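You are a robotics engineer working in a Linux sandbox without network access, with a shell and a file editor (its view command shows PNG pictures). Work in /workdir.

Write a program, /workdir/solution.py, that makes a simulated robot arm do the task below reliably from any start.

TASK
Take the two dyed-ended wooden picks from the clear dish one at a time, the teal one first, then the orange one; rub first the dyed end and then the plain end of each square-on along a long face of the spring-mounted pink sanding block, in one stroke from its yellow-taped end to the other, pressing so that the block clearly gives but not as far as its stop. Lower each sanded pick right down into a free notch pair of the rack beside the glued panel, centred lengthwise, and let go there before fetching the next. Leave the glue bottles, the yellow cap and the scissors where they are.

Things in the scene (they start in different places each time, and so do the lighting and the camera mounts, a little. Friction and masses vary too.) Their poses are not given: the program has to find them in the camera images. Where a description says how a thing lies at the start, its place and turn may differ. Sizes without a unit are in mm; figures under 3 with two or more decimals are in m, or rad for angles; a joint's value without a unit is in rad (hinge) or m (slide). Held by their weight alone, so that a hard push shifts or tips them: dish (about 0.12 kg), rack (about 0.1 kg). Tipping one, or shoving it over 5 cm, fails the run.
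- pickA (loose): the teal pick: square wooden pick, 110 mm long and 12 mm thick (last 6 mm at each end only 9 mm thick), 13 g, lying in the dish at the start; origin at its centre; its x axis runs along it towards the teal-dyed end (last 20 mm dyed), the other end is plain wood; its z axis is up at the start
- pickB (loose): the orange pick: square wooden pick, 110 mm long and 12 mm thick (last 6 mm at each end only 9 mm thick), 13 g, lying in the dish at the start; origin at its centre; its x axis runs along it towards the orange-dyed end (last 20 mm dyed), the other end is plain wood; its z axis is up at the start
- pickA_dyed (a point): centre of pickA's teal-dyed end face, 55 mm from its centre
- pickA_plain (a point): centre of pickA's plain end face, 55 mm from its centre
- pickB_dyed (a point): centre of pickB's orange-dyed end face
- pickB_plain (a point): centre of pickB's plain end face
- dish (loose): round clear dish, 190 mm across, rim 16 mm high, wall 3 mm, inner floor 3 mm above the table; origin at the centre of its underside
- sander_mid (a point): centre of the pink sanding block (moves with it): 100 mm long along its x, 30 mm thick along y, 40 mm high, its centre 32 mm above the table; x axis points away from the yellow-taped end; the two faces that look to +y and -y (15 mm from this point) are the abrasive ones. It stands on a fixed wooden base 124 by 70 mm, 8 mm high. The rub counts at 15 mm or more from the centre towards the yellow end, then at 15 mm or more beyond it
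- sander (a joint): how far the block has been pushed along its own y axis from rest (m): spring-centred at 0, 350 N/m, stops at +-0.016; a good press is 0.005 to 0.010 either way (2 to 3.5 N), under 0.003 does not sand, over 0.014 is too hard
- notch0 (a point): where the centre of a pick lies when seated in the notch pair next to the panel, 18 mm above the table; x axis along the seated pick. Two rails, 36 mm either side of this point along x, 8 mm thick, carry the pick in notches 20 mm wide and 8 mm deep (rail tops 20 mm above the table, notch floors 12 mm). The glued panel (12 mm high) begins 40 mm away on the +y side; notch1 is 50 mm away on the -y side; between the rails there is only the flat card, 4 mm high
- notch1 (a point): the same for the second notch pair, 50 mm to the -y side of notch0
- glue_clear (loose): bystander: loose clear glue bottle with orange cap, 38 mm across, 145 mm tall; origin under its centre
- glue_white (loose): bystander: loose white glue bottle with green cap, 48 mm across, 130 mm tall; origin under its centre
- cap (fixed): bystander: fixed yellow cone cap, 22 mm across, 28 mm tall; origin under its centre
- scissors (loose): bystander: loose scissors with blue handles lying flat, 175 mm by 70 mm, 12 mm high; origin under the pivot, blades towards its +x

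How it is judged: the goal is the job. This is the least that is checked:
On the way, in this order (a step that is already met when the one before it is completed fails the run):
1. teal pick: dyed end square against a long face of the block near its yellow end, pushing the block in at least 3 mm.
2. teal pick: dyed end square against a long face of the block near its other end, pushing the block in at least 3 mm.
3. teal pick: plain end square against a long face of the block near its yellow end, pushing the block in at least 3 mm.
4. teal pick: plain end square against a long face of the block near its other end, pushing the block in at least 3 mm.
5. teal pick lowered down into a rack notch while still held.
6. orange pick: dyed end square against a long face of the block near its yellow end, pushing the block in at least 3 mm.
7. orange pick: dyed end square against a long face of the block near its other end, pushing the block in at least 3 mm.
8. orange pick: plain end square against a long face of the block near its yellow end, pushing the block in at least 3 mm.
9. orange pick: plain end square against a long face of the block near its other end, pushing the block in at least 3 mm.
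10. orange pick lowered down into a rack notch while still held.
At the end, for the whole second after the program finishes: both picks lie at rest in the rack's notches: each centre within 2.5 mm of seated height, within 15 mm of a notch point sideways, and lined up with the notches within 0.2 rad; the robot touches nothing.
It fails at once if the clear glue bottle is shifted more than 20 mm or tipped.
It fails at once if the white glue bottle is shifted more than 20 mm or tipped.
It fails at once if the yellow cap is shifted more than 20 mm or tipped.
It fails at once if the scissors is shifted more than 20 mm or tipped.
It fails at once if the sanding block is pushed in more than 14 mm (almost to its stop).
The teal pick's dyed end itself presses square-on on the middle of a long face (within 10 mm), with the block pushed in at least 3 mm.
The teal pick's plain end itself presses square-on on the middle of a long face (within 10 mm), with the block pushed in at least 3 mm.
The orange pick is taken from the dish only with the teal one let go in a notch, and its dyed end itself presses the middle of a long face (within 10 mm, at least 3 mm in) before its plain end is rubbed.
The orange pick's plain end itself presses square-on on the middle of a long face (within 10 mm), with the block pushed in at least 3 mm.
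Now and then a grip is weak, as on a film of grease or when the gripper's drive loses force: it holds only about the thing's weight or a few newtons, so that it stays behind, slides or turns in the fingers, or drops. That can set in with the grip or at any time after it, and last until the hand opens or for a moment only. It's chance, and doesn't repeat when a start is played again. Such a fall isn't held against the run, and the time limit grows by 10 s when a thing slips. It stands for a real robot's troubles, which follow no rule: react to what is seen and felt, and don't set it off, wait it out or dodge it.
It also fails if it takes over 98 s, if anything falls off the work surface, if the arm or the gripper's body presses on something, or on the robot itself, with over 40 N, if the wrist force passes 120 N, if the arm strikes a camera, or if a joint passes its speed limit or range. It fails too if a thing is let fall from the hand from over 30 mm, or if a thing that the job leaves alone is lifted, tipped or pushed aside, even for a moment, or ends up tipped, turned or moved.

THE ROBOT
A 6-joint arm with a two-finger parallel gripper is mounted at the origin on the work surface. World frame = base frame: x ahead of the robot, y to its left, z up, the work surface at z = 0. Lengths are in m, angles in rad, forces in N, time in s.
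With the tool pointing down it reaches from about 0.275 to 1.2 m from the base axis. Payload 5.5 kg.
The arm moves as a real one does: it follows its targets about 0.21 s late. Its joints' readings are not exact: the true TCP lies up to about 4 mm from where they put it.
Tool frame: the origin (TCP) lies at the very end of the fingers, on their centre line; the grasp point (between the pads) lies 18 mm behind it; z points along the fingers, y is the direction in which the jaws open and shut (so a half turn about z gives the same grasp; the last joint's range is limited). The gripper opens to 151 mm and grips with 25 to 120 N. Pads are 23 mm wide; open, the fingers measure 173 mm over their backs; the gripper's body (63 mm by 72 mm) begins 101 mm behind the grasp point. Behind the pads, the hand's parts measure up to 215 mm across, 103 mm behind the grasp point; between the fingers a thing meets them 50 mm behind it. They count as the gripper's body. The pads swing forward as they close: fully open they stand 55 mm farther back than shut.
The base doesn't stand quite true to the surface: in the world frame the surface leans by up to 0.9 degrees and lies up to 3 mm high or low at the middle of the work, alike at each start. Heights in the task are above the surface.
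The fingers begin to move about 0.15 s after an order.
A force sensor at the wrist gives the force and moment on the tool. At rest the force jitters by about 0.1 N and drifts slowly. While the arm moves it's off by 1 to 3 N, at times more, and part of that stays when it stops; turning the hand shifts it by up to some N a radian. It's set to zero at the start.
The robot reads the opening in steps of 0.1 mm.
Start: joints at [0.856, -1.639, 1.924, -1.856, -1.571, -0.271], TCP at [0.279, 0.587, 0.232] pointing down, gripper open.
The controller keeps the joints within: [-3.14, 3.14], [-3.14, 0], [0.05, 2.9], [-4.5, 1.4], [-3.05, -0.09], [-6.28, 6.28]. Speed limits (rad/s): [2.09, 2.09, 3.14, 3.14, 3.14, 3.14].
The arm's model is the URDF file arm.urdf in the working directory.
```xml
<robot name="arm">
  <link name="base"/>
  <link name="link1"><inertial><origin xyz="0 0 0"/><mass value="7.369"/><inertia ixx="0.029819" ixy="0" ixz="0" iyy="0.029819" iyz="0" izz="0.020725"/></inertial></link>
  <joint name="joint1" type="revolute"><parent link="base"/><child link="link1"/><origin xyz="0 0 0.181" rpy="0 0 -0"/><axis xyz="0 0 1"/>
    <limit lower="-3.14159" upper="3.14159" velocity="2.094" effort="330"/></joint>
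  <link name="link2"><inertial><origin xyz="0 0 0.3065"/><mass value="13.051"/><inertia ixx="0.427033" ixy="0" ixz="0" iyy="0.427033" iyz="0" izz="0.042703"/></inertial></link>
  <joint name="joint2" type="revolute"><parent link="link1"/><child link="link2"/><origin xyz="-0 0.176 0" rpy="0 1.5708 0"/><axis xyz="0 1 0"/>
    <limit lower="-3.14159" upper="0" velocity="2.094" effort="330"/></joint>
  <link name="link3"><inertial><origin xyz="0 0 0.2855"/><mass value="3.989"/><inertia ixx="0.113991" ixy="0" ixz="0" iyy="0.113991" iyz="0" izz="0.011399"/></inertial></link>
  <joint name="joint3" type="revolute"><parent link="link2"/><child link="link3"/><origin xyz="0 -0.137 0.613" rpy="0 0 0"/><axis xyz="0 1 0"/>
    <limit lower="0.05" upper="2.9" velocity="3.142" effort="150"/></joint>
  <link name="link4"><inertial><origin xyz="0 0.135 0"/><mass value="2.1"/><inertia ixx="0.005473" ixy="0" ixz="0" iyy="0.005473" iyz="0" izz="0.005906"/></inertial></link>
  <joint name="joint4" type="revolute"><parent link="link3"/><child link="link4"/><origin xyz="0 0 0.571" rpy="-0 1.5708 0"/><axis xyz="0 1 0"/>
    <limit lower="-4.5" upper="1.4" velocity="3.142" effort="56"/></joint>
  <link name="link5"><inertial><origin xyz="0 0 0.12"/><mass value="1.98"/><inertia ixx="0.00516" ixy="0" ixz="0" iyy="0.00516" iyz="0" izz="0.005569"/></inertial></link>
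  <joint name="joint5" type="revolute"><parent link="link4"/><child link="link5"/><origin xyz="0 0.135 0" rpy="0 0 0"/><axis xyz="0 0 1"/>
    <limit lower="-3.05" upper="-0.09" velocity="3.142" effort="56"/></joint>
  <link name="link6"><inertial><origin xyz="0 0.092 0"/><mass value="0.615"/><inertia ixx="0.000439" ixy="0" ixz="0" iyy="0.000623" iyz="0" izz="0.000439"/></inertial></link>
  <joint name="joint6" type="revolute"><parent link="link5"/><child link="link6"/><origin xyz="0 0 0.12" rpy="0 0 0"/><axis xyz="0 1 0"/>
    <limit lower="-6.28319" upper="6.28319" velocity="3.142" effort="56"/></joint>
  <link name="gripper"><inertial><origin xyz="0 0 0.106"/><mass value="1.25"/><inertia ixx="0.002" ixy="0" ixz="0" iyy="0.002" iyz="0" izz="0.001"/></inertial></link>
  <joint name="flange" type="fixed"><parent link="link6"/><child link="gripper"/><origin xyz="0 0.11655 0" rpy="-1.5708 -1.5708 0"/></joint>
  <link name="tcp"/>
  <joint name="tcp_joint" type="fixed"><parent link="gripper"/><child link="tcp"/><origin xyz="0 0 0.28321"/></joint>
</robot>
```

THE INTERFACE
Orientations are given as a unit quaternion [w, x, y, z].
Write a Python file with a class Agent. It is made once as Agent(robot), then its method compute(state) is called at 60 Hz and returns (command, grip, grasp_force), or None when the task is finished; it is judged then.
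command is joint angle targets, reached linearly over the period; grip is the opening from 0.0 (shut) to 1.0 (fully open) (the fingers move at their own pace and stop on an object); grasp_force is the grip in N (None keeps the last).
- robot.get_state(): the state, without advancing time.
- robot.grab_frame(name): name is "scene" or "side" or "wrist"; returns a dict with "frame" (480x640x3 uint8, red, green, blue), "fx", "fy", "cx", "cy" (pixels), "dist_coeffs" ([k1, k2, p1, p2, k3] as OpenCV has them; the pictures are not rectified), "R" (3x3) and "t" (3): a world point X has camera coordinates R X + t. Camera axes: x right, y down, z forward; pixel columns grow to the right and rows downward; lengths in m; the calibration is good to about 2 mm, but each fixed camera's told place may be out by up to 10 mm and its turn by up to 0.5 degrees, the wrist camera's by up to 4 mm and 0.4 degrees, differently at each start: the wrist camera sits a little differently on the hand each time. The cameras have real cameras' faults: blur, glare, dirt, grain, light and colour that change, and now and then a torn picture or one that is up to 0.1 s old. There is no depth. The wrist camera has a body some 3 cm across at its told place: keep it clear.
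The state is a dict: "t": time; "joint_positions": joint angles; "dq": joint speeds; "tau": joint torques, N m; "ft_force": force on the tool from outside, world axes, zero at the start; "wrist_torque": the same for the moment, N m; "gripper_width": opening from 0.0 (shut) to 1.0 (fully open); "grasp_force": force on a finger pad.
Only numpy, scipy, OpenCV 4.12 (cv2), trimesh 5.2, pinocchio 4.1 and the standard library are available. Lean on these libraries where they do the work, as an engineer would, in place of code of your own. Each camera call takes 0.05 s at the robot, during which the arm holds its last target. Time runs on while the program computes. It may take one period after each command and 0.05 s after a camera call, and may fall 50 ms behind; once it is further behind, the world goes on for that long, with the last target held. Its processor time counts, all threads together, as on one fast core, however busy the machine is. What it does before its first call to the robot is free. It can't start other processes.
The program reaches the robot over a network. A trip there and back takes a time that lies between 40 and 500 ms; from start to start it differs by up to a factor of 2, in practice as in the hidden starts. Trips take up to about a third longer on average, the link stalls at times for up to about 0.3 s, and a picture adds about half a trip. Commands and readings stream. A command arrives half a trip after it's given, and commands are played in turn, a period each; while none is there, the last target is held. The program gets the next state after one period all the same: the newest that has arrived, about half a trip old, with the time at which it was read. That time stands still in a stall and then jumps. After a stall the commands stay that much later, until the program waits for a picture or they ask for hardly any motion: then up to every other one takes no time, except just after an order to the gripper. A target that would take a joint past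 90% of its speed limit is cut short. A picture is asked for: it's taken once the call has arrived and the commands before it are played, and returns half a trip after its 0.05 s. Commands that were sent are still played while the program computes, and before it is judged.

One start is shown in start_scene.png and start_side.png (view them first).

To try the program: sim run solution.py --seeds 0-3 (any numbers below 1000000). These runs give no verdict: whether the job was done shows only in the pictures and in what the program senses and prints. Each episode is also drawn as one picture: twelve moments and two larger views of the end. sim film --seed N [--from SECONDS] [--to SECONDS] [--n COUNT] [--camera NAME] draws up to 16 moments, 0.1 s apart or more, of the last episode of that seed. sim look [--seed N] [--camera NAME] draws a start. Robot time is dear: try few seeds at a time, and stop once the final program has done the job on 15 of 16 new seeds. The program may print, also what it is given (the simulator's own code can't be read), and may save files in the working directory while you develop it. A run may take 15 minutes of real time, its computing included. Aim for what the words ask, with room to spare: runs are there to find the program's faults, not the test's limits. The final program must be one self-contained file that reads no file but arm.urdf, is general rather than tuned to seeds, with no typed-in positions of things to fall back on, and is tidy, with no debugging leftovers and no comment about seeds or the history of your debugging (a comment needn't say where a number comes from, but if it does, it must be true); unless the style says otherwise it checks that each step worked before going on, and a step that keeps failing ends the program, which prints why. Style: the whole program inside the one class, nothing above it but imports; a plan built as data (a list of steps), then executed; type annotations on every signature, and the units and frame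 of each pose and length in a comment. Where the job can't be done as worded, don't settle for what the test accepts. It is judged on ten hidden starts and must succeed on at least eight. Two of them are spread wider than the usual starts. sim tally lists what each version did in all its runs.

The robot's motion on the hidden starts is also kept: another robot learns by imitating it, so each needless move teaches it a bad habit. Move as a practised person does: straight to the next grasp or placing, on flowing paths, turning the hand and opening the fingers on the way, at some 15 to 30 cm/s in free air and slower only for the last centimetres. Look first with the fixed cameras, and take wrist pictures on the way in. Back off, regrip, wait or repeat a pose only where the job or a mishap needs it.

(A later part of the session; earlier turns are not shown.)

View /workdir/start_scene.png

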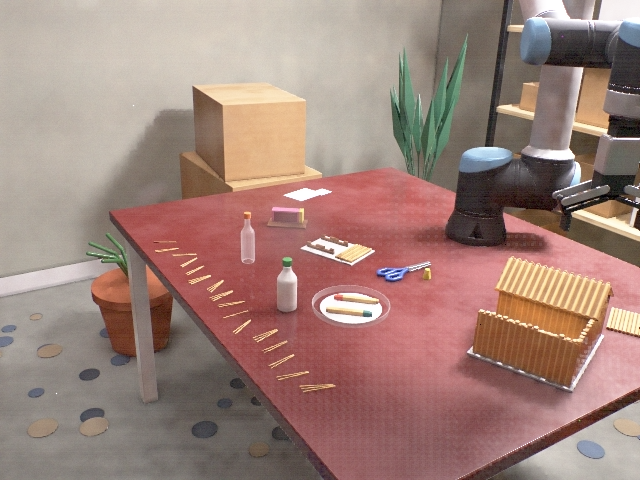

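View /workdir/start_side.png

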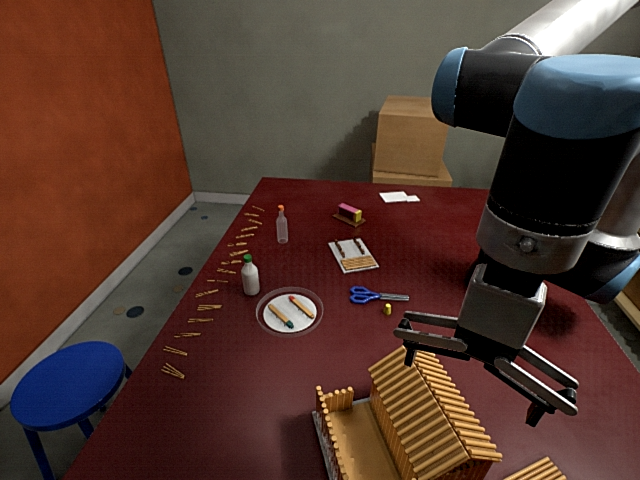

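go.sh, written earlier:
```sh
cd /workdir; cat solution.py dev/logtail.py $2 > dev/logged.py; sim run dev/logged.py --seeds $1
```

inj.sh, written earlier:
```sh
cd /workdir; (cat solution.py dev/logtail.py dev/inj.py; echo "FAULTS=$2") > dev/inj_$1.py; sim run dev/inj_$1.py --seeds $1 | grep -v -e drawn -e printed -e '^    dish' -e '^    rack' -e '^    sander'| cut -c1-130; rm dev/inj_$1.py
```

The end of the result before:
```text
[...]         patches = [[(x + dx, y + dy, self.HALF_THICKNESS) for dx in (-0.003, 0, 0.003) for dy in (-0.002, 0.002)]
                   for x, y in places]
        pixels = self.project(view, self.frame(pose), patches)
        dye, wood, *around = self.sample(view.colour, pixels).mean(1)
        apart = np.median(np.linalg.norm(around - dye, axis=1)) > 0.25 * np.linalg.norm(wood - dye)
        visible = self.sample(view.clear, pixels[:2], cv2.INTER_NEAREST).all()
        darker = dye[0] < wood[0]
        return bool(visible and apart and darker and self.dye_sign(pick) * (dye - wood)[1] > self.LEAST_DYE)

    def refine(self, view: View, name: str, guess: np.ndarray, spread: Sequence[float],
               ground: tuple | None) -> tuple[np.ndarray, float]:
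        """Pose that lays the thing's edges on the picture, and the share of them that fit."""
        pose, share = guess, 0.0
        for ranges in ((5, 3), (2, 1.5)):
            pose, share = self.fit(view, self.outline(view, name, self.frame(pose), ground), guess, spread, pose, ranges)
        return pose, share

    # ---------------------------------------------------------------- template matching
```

```bash
cd /workdir && cat -n solution.py | sed -n 1,420p
```

```bash
cd /workdir && cat -n solution.py | sed -n 420,780p
```

```bash
cd /workdir && cat -n solution.py | sed -n 780,1120p; cat dev/go.sh dev/inj.sh dev/tail.py; sim tally
```

```text
     1	from __future__ import annotations
     2	
     3	from contextlib import suppress
     4	from dataclasses import dataclass, replace
     5	from itertools import islice, permutations, product, takewhile
     6	from typing import Any, Generator, Iterable, Iterator, Sequence
     7	
     8	import cv2
     9	import numpy as np
    10	import pinocchio as pin
    11	
    12	
    13	class Agent:
    14	    """Sands both ends of the teal pick, then of the orange one, and lays each in the rack.
    15	
    16	    A pose is (x, y, z, yaw, pitch, roll) in m and rad, in the world frame unless said otherwise;
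    17	    angles left out are zero. The hand's pose is that of the hand frame: origin at the TCP, x as the
    18	    tool's x (towards the wrist camera), z up the fingers. A pick is held with its dyed end towards
    19	    the camera, which can then see whether it has moved in the fingers.
    20	    """
    21	
    22	    class Mishap(Exception):
    23	        """A step did not work."""
    24	
    25	    @dataclass
    26	    class Step:
    27	        """One entry of the plan."""
    28	        action: str  # name of the method that carries it out
    29	        arguments: tuple = ()
    30	
    31	    @dataclass
    32	    class View:
    33	        """A rectified picture and its camera."""
    34	        colour: np.ndarray  # rows x columns x 3, see Agent.tone
    35	        clear: np.ndarray  # rows x columns, 0 where the picture is not to be used
    36	        K: np.ndarray  # 3x3 intrinsics, px
    37	        T: np.ndarray  # 4x4, world to camera, m
    38	
    39	    @dataclass
    40	    class Part:
    41	        """An upright convex prism of a thing."""
    42	        corners: np.ndarray  # m, thing's frame: the top outline, then the bottom outline
    43	        top: np.ndarray  # tone of the top
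    44	        side: np.ndarray  # tone of the sides
    45	
    46	    @dataclass
    47	    class Edges:
    48	        """Points on a thing's visible edges."""
    49	        points: np.ndarray  # m, thing's frame
    50	        along: np.ndarray  # unit vectors along the edges, thing's frame
    51	        change: np.ndarray  # change of tone across each edge in the picture, zero if unknown
    52	
    53	    PERIOD = 1 / 60  # s
    54	    ATTEMPTS = 8  # per step
    55	    FAST, NEAR, RUB = 0.28, 0.15, 0.06  # m/s: in free air, near things, along the block
    56	    SLOW, GENTLE = 0.035, 0.012  # m/s: over the last centimetre, and where a hard contact may come early
    57	    ACCELERATION = 0.8  # m/s^2
    58	    TURN_RADIUS = 0.13  # m of path that one rad of turning counts as
    59	    FULL_OPENING, OPENING = 0.151, 0.032  # m between the pads: fully open, and around a pick
    60	    GRIP = 30.0  # N
    61	    CRUISE = 0.08  # m, TCP over the table between things
    62	    HALF_PICK, HALF_THICKNESS = 0.055, 0.006  # m
    63	    GRASP_DEPTH = 0.0035  # m, TCP below the centre of a held pick
    64	    FACE, RUB_HEIGHT = 0.015, 0.034  # m, sander frame: |y| of the long faces, z of the stroke
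    65	    STROKE = (-0.033, 0.036)  # m, sander frame: x of the pick's end at the start and end of a stroke
    66	    PRESS, STAND_OFF = 0.0075, 0.010  # m, pick's end past a face at rest, and clear of it
    67	    # m, added for the plain end on the opposite face or, after a half turn, on the same one; measured so
    68	    # that the block gives as far as for the dyed end.
    69	    TRIM_ACROSS, TRIM_TURNED = 0.002, 0.0002
    70	    SPRING = 350.0  # N/m
    71	    LEAST_DYE = 0.04  # change in a tone's red to green ratio that counts as the start of the dye
    72	    TOUCH = 5.0  # N upwards that count as contact on the way down
    73	    NOTCHES = {"teal": (0.0, 0.0, 0.018), "orange": (0.0, -0.05, 0.018)}  # m, rack frame: seated centres
    74	    WORK_CENTRE, WORK_REACH = (0.6, -0.02, 0.0), (0.33, 0.52)  # m, world: the table area that is searched
    75	    MARGIN = 0.03  # m, wanted between the hand and things that it passes
    76	
    77	    TABLE, PAPER, WOOD = (150, 75, 80), (230, 230, 228), (232, 190, 118)  # red, green, blue
    78	    DYES = {"teal": (55, 120, 115), "orange": (228, 85, 70)}
    79	    # For the fixed cameras, in order: yaws tried, step of the search (m), radius that the thing keeps to itself (m).
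    80	    SEARCH = {"rack": (24, 0.008, 0.07), "dish": (1, 0.006, 0.08), "scissors": (18, 0.008, 0.02),
    81	              "sander": (24, 0.004, 0.055), "glue_white": (1, 0.004, 0.02), "glue_clear": (1, 0.004, 0.02),
    82	              "cap": (1, 0.004, 0.015)}
    83	    # Things with a hue of their own: its height over the table and its blur (m), and
    84	    # weights on the two colour ratios of a tone that both give a positive sum for it.
    85	    HUES = {"sander": (0.052, 0.014, ((1, 0), (0.5, -1))), "glue_white": (0.12, 0.006, ((-1, 0), (-0.5, 1))),
    86	            "glue_clear": (0.135, 0.006, ((2, -1), (-0.5, 1))), "cap": (0.016, 0.006, ((-1.7, 1), (-0.5, 1)))}
    87	    # Segments of the outline that one fully open finger shows the wrist camera: mm, tool frame.
    88	    FINGER_OUTLINE = (((13.3, -84.0, -87.6), (12.9, -84.4, -63.2)), ((13.6, -82.4, -59.3), (13.4, -76.9, -59.5)),
    89	                      ((9.9, -74.8, -59.5), (-6.9, -74.3, -60.1)), ((10.9, -40.2, -106.6), (14.2, -10.7, -120.8)),
    90	                      ((15.0, -7.8, -125.8), (12.0, -8.2, -127.1)))
    91	    # The nearly shut hand and a held pick as upright cylinders: x, y, radius, bottom in m, hand frame.
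    92	    HAND = ((0, 0.015, 0.016, 0), (0, -0.015, 0.016, 0), (0, 0.025, 0.025, 0.05), (0, -0.025, 0.025, 0.05),
    93	            (0, 0, 0.05, 0.105), (0.088, 0.024, 0.025, 0.2))
    94	    HELD_PICK = tuple((x, 0, 0.009, -0.003) for x in (-0.048, -0.03, 0.03, 0.048))
    95	    FLIP = np.diag([1.0, -1.0, -1.0, 1.0])  # between hand frame and tool frame
    96	
    97	    def __init__(self, robot: Any) -> None:
    98	        cv2.setNumThreads(1)
    99	        self.robot = robot
   100	        self.model = pin.buildModelFromUrdf("arm.urdf")
   101	        self.data = self.model.createData()
   102	        self.tcp = self.model.getFrameId("tcp")
   103	        self.shapes = self.build_shapes()
   104	        self.state: dict = {}
   105	        self.joints = np.zeros(6)  # rad, the last command
   106	        self.target = np.zeros(5)  # hand pose of the last command
   107	        self.opening = self.FULL_OPENING  # m, as ordered
   108	        self.mount = np.eye(4)  # m, hand frame to wrist camera, as told
   109	        self.mount_error = np.eye(4)  # m, told wrist camera to true wrist camera
   110	        self.poses: dict[str, np.ndarray] = {}  # pose of each thing, origin on the table under it (picks: centre)
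   111	        self.overview: list[Agent.View] = []  # the fixed cameras' pictures of the start
   112	        self.misses: dict[str, list[np.ndarray]] = {}  # m, world: where the wrist camera did not find each thing
   113	        self.measured: set[str] = set()  # things whose pose comes from the wrist camera
   114	        self.house = np.zeros((0, 4))  # cylinders as in Agent.obstacles
   115	        self.held: str | None = None  # the pick in the fingers
   116	        self.grasp = np.zeros(3)  # m, hand frame: centre of the held pick
   117	        self.grasp_width = 0.0  # m between the pads just after they closed on it
   118	        self.grip_failed = False  # whether the pads have since been felt to lose force or to shift
   119	        self.last_held = np.eye(4)  # m, world: the hand frame when the fingers were last apart
   120	        self.slipped = False  # whether the held pick is not, or no longer, square and centred in the fingers
   121	        self.lost: dict[str, int] = {}  # picks that are not where they were thought to be: failed searches
   122	        self.faces = (1, -1)  # sides of the block (sign of its y) for the dyed and the plain end
   123	        self.extra_press = 0.0  # m, added to PRESS after a stroke that was felt to be too light
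   124	        self.stroke_in_doubt = False  # whether the last stroke only counts if the pick is seen not to have moved
   125	        self.program = self.execute(self.build_plan())
   126	
   127	    def compute(self, state: dict) -> tuple[np.ndarray, float, float] | None:
   128	        self.state = state
   129	        self.feel_grip()
   130	        try:
   131	            next(self.program)
   132	        except StopIteration:
   133	            return None
   134	        return self.joints, self.opening / self.FULL_OPENING, self.GRIP
   135	
   136	    # ---------------------------------------------------------------- plan
   137	
   138	    def build_plan(self) -> list[Step]:
   139	        plan = [self.Step("survey")]
   140	        for pick in self.DYES:
   141	            plan += [self.Step("fetch", (pick,)), self.Step("sand", (pick, "dyed")),
   142	                     self.Step("sand", (pick, "plain")), self.Step("shelve", (pick,))]
   143	        return plan
   144	
   145	    def execute(self, plan: list[Step]) -> Iterator[None]:
   146	        """Carry out the steps in turn, trying again after a mishap."""
   147	        self.joints = np.array(self.state["joint_positions"])
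   148	        hand = self.hand()
   149	        self.target = np.array([*hand[:3, 3], np.arctan2(hand[1, 0], hand[0, 0]), 0.0])
   150	        index, failures = 0, [0] * len(plan)
   151	        while index < len(plan):
   152	            step = plan[index]
   153	            try:
   154	                yield from getattr(self, step.action)(*step.arguments)
   155	                index += 1
   156	            except self.Mishap as mishap:
   157	                label = " ".join((step.action, *step.arguments))
   158	                self.report(f"{label}: {mishap}")
   159	                failures[index] += 1
   160	                if failures[index] == self.ATTEMPTS:
   161	                    self.report(f"giving up, since '{label}' has failed {self.ATTEMPTS} times")
   162	                    return
   163	                if self.stroke_in_doubt and (self.slipped or not self.held):
   164	                    index, self.stroke_in_doubt = index - 1, False
   165	                yield
   166	        self.report("both picks are sanded and lie in the rack")
   167	
   168	    def report(self, text: str) -> None:
   169	        print(f"{self.state['t']:5.1f} s: {text}")
   170	
   171	    # ---------------------------------------------------------------- steps
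   172	
   173	    def survey(self) -> Iterator[None]:
   174	        """Find everything roughly with the fixed cameras, and calibrate the wrist camera on the fingers."""
   175	        self.overview = [self.rectify(self.robot.grab_frame(name)) for name in ("scene", "side")]
   176	        self.calibrate(self.rectify(self.robot.grab_frame("wrist")))
   177	        for name in self.SEARCH:
   178	            self.sight(name)
   179	        self.house = self.find_house(self.overview)
   180	        yield
   181	
   182	    def fetch(self, pick: str) -> Iterator[None]:
   183	        """Get the pick square and centred in the fingers, from wherever it is."""
   184	        for _ in range(3):
   185	            if self.held and self.slipped:
   186	                yield from self.put_down()
   187	            if not self.held:
   188	                yield from self.pick_up(pick)
   189	            if not self.slipped:
   190	                return
   191	        raise self.Mishap("no square grip on the pick")
   192	
   193	    def sand(self, pick: str, end: str) -> Iterator[None]:
   194	        """Rub one end of the pick along a long face of the block, starting at the yellow end."""
   195	        yield from self.fetch(pick)
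   196	        if end == "dyed":
   197	            self.faces = self.choose_faces()
   198	        face, (start, finish) = self.faces[end == "plain"], self.STROKE
   199	        over = (end, face, start, -self.STAND_OFF, self.CRUISE - 0.005)  # arguments of Agent.rub_pose
   200	        yield from self.travel(self.rub_pose(*over))
   201	        view = yield from self.look()
   202	        self.check_grasp(view, pressing=True)
   203	        if end == "dyed":  # the block is on the camera's side of the fingers
   204	            self.confirm(view, "sander")
   205	            self.check_near(self.rub_pose(*over), "sander")
   206	        press = self.PRESS + self.extra_press
   207	        if end == "plain":
   208	            press += self.TRIM_TURNED if face == self.faces[0] else self.TRIM_ACROSS
   209	        ready, pressed, through, clear = (self.rub_pose(end, face, x, depth, self.RUB_HEIGHT) for x, depth in (
   210	            (start, -self.STAND_OFF), (start, press), (finish, press), (finish, -self.STAND_OFF)))
   211	        readings = []  # TCP (m) and force (N), world
   212	        for _ in self.move([(ready, self.NEAR), (pressed, self.SLOW), (through, self.RUB), (clear, 0.045)], 0.005):
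   213	            readings.append((self.hand()[:3, 3], self.state["ft_force"]))
   214	            yield
   215	        self.check_stroke(np.array(readings), pressed, face)
   216	
   217	    def shelve(self, pick: str) -> Iterator[None]:
   218	        """Lower the pick into its notch pair until it bears on the rails, let go, and see that it lies there."""
   219	        yield from self.fetch(pick)
   220	        turn = min((0.0, np.pi), key=self.turn_to_rack)
   221	        yield from self.travel(self.seat_pose(pick, turn, 0.05))
   222	        view = yield from self.look()
   223	        self.check_grasp(view, pressing=False)
   224	        self.confirm(view, "rack")
   225	        self.check_near(self.seat_pose(pick, turn, 0.05), "rack")
   226	        above, low, seated = (self.seat_pose(pick, turn, rise) for rise in (0.03, 0.009, 0.0))  # m over the seat
   227	        last_speed = self.GENTLE * (0.7 if self.grip_failed else 1.5)
   228	        yield from self.lower([(above, self.NEAR), (low, self.NEAR), (seated, last_speed)], 0.004)
   229	        short = self.target[2] - seated[2]  # m
   230	        yield from self.release()
   231	        if abs(short) > 0.003:
   232	            raise self.Mishap("the notch floors were not felt where they should be")
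   233	        yield from self.travel(self.seat_pose(pick, turn, 0.06))
   234	        for _ in range(2):
   235	            view = yield from self.look()
   236	            if self.measure_pick(view, pick, [self.poses[pick]]):
   237	                break
   238	        else:
   239	            raise self.Mishap("the pick is not where it was let go")
   240	        lying = np.linalg.inv(self.frame(self.poses["rack"])) @ self.frame(self.poses[pick])
   241	        along, aside = lying[:2, 3] - self.NOTCHES[pick][:2]  # m, rack frame
   242	        if abs(along) > 0.008 or abs(aside) + 0.036 * abs(lying[1, 0]) > 0.007:
   243	            raise self.Mishap("the pick does not lie in its notches")
   244	        self.report(f"{pick} pick seated, {along * 1000:+.1f} mm along and {aside * 1000:+.1f} mm across its notches")
   245	
   246	    # ---------------------------------------------------------------- parts of steps
   247	
   248	    def pick_up(self, pick: str) -> Iterator[None]:
   249	        """Go to the lying pick, look at it, and close the fingers on it."""
   250	        self.opening = self.OPENING
   251	        if pick in self.lost:
   252	            yield from self.search(pick)
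   253	        yield from self.travel(self.look_pose(pick))
   254	        view = yield from self.look()
   255	        self.locate_pick(view, pick)
   256	        self.check_near(self.look_pose(pick), f"{pick} pick")
   257	        for other in set(self.DYES) - self.measured:
   258	            self.measure_pick(view, other, islice(self.pick_candidates(view, other), 1))
   259	        lying = self.frame(self.poses[pick])
   260	        along, depth, opening = self.choose_grasp(pick)
   261	        self.opening = opening
   262	        # Outside the dish less is known of what is around the pick. Rises in m, pick frame.
   263	        rises, last_speed = ((0.04, 0.012, 0), self.SLOW) if self.in_dish(pick) else ((0.06, 0.012, 0), self.GENTLE)
   264	        above, low, down = (self.hand_pose(lying @ self.frame((along, 0, rise - depth, 0))) for rise in rises)
   265	        yield from self.lower([(above, self.FAST), (low, self.NEAR), (down, last_speed)], 0.0)
   266	        centre = self.apply(np.linalg.inv(self.frame(self.target)), lying[:3, 3])  # m, hand frame
   267	        if centre[2] < -0.003:
   268	            self.lost[pick] = 0
   269	            raise self.Mishap("the fingers met something on the way down")
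   270	        yield from self.set_fingers(0.0, 0.0135, 0.06)
   271	        if self.grip_weak():
   272	            self.report("the grip is weak: closing the fingers anew")
   273	            yield from self.set_fingers(opening, 0.018, 0.06)
   274	            yield from self.set_fingers(0.0, 0.0135, 0.06)
   275	        self.held, self.grasp, self.grasp_width = pick, centre * (1, 0, 1), self.width()
   276	        self.grip_failed, self.extra_press = False, 0.0
   277	        self.slipped = bool(abs(along) > 0.005 or centre[2] < 0.001 or abs(self.poses[pick][4]) > 0.11)
   278	        self.check_hold()
   279	
   280	    def search(self, pick: str) -> Iterator[None]:
   281	        """Look for a lost pick from higher up; when that has failed, ask the fixed cameras where to look."""
   282	        if self.lost[pick] > 1:
   283	            views = [self.rectify(self.robot.grab_frame(name)) for name in ("scene", "side")]
   284	            scores, poses = self.spot(views, pick, 24, 0.005, [], [])
   285	            self.poses[pick] = np.append(poses[int(np.argmax(scores))], (0, 0)) + (0, 0, self.HALF_THICKNESS, 0, 0, 0)
   286	        place = self.poses[pick]
   287	        back = (-0.07, -0.13, -0.02)[self.lost[pick] % 3]  # m, hand frame: each try has a new view
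   288	        yield from self.travel(self.hand_pose(
   289	            self.frame((*place[:2], self.ground(place) + 0.14, self.target[3])) @ self.frame((back, 0, 0, 0))))
   290	        view = yield from self.look()
   291	        self.locate_pick(view, pick)
   292	
   293	    def put_down(self) -> Iterator[None]:
   294	        """Lay the held pick on the nearest free piece of table, so that it can be gripped anew."""
   295	        footprints = (  # circles: x, y, radius in m, the thing's frame
   296	            ("dish", 0, 0, 0.095), ("rack", 0, 0.012, 0.11), ("sander", 0.03, 0, 0.047), ("sander", -0.03, 0, 0.047),
   297	            ("scissors", -0.05, 0, 0.14), ("cap", 0, 0, 0.02), ("glue_white", 0, 0, 0.05), ("glue_clear", 0, 0, 0.05))
   298	        circles = np.array([(*self.apply(self.frame(self.poses[name]), (x, y, 0))[:2], radius)
   299	                            for name, x, y, radius in footprints] + self.house[:, :3].tolist())  # m, world
   300	        spots = self.target[:2] + np.mgrid[-0.3:0.3:0.015, -0.3:0.3:0.015].reshape(2, -1).T  # m, world
   301	        spots = spots[(np.abs(spots - self.WORK_CENTRE[:2]) < np.subtract(self.WORK_REACH, (0.13, 0.05))).all(1)]
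   302	        axis = self.frame(self.target)[:2, 0]
   303	        room = np.min([np.linalg.norm(spots[:, None] + x * axis - circles[:, :2], axis=2) - circles[:, 2]
   304	                       for x in (-0.06, 0, 0.06)], axis=(0, 2))
   305	        spot = spots[np.argmin(np.linalg.norm(spots - self.target[:2], axis=1) + 20 * (0.025 - room).clip(0))]
   306	        floor = self.ground(spot) + self.HALF_THICKNESS - self.grasp[2]  # m, world: TCP with the pick on the table
   307	        above, low, down = (np.array([*spot, floor + rise, self.target[3], 0]) for rise in (0.06, 0.011, 0.001))
   308	        yield from self.travel(above)
   309	        yield from self.lower([(low, self.NEAR), (down, self.GENTLE)], 0.0)
   310	        yield from self.release()
   311	
   312	    def release(self) -> Iterator[None]:
   313	        """Open the fingers until they are clear of the pick."""
   314	        self.note_pick_left()
   315	        yield from self.set_fingers(self.OPENING, 0.016, 0.0)
   316	
   317	    def note_pick_left(self) -> None:
   318	        """Record that the pick has left the fingers, and expect it under the place where it did."""
   319	        hand = self.last_held
   320	        pose = np.array([*self.apply(hand, self.grasp), np.arctan2(hand[1, 0], hand[0, 0])])
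   321	        self.poses[self.held] = self.resting(pose, self.held)
   322	        self.measured.discard(self.held)
   323	        self.held, self.slipped = None, False
   324	
   325	    # ---------------------------------------------------------------- checks
   326	
   327	    def width(self) -> float:
   328	        """The gap between the pads (m) as last read."""
   329	        return self.state["gripper_width"] * self.FULL_OPENING
   330	
   331	    def fingers_empty(self) -> bool:
   332	        return self.held is not None and self.width() < 0.004
   333	
   334	    def grip_weak(self) -> bool:
   335	        return self.state["grasp_force"] < self.GRIP / 3
   336	
   337	    def feel_grip(self) -> None:
   338	        """Keep track of the grip at every reading. The pads sink in deeper when the pick slides to their tips."""
   339	        if self.width() > 0.007:
   340	            self.last_held = self.hand()
   341	        if self.held and (self.grip_weak() or abs(self.width() - self.grasp_width) > 0.0006):
   342	            self.grip_failed = True
   343	
   344	    def check_hold(self) -> None:
   345	        """Raise if the fingers have shut on nothing."""
   346	        if self.fingers_empty():
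   347	            self.note_pick_left()
   348	            raise self.Mishap("the pick is not in the fingers")
   349	
   350	    def check_near(self, wanted: np.ndarray, name: str) -> None:
   351	        """Raise if the picture was taken far from the hand pose that it should have been taken from."""
   352	        if np.linalg.norm(wanted[:2] - self.target[:2]) > 0.04 or abs(wanted[3] - self.target[3]) > 0.5:
   353	            raise self.Mishap(f"the {name} lies otherwise than expected")
   354	
   355	    def check_grasp(self, view: View, pressing: bool) -> None:
   356	        """Measure the held pick in a wrist picture; raise if the grip is unfit to press, or else to place, with."""
   357	        view = replace(view, T=self.mount_error @ self.mount)
   358	        x = np.arange(0.013, 0.055, 0.0005)  # m, hand frame
   359	        top = [[(along, aside, self.grasp[2] + self.HALF_THICKNESS) for aside in (-0.003, 0, 0.003)] for along in x]
   360	        redness = self.sample(view.colour, self.project(view, np.eye(4), top))[..., 1].mean(1)
   361	        step = self.dye_sign(self.held) * np.convolve(redness, np.repeat((1 / 8, -1 / 8), 8), "valid")
   362	        guess = np.array([x[step.argmax() + 8] - 0.035, 0, self.grasp[2], 0, 0, 0])  # the dye starts at x = 35 mm
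   363	        pose = self.refine(view, self.held, guess, (0.001, 0.0005, 0.0003, 0.002, 0.1, 0.002), None)[0]
   364	        seen, strict = step.max() > self.LEAST_DYE, self.stroke_in_doubt or self.extra_press > 0
   365	        tolerance = 0.002 if strict else 0.004 if pressing else 0.012  # m along the pick
   366	        moved = not seen or abs(pose[0] - self.grasp[0]) > tolerance or abs(pose[4]) > 0.13
   367	        self.grasp[0] = pose[0] if seen else 0.0
   368	        if not moved:
   369	            self.stroke_in_doubt = False
   370	        if moved or (pressing and self.grip_failed):
   371	            self.slipped = True
   372	            raise self.Mishap("the pick has moved in the fingers" if moved else "the grip has given way")
   373	
   374	    def check_stroke(self, readings: np.ndarray, pressed: np.ndarray, face: int) -> None:
   375	        """Raise if the block was not felt to give. Readings: TCP (m) and force (N), world; pressed: hand pose."""
   376	        axes = self.frame(self.poses["sander"])[:3, :3]
   377	        along, out, _ = ((readings[:, 0] - pressed[:3]) @ axes * (1, face, 1)).T
   378	        force = face * readings[:, 1] @ axes[:, 1]
   379	        give = (force - force[(out > self.PRESS + 0.004) & (along < 0.01)].mean()) / self.SPRING
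   380	        rubbing = give[out < 0.001]
   381	        thirds = [part.mean() for part in np.array_split(rubbing, 3)] if len(rubbing) >= 3 else [0.0]
   382	        self.report(f"{self.held} pick rubbed, the block felt to give {np.mean(thirds) * 1000:.1f} mm")
   383	        if np.mean(thirds) < 0.0035:
   384	            self.extra_press = min(self.extra_press + 0.0015, 0.003)
   385	            raise self.Mishap("the block was not felt to give")
   386	        self.stroke_in_doubt, self.extra_press = bool(min(thirds) < 0.0055 or self.grip_failed), 0.0
   387	
   388	    # ---------------------------------------------------------------- where the hand goes
   389	
   390	    def hand_pose(self, T: np.ndarray) -> np.ndarray:
   391	        """Hand pose of the hand frame T (4x4, m, world), its yaw the shortest turn that the last joint allows."""
   392	        shortest = self.wrap(np.arctan2(T[1, 0], T[0, 0]) - self.target[3])
   393	        swing = np.arctan2(T[1, 3], T[0, 3]) - np.arctan2(self.target[1], self.target[0])
   394	        turns = shortest + np.array([0, -2 * np.pi, 2 * np.pi])
   395	        last_joint = np.abs(self.joints[5] + swing - turns)
   396	        barred = (last_joint > 4.7) & (np.abs(swing - turns) > 0.7)
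   397	        turn = turns[np.argmin(np.abs(turns) + 0.03 * last_joint + 100 * barred)]
   398	        return np.array([*T[:3, 3], self.target[3] + turn, -np.arcsin(T[2, 0])])
   399	
   400	    def look_pose(self, pick: str) -> np.ndarray:
   401	        """Hand pose over the lying pick from which the wrist camera sees all of it."""
   402	        offset = (-0.025, 0, 0.075, 0)  # m, pick frame
   403	        return self.hand_pose(self.frame(self.poses[pick][:4]) @ self.frame(offset))
   404	
   405	    def rub_pose(self, end: str, face: int, x: float, depth: float, z: float) -> np.ndarray:
   406	        """Hand pose with that end of the pick at x, z and depth past the face at rest (m, sander frame)."""
   407	        yaw = (-face if end == "dyed" else face) * np.pi / 2
   408	        pick = self.frame((x, face * (self.FACE + self.HALF_PICK - depth), z, yaw))
   409	        return self.hand_pose(self.frame(self.poses["sander"]) @ pick @ self.frame((*-self.grasp, 0)))
   410	
   411	    def seat_pose(self, pick: str, turn: float, rise: float) -> np.ndarray:
   412	        """Hand pose with the pick rise m over its seat, turned by turn rad from the rack's x axis."""
   413	        seat = self.frame(self.poses["rack"]) @ self.frame((*self.NOTCHES[pick], turn))
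   414	        return self.hand_pose(seat @ self.frame((*((0, 0, rise) - self.grasp), 0)))
   415	
   416	    def turn_to_rack(self, turn: float) -> float:
   417	        """How far (rad) the hand must turn to lie at turn rad to the rack's x axis."""
   418	        return abs(self.hand_pose(self.frame(self.poses["rack"]) @ self.frame((0, 0, 0, turn)))[3] - self.target[3])
   419	
   420	    def choose_grasp(self, pick: str) -> tuple[float, float, float]:
```

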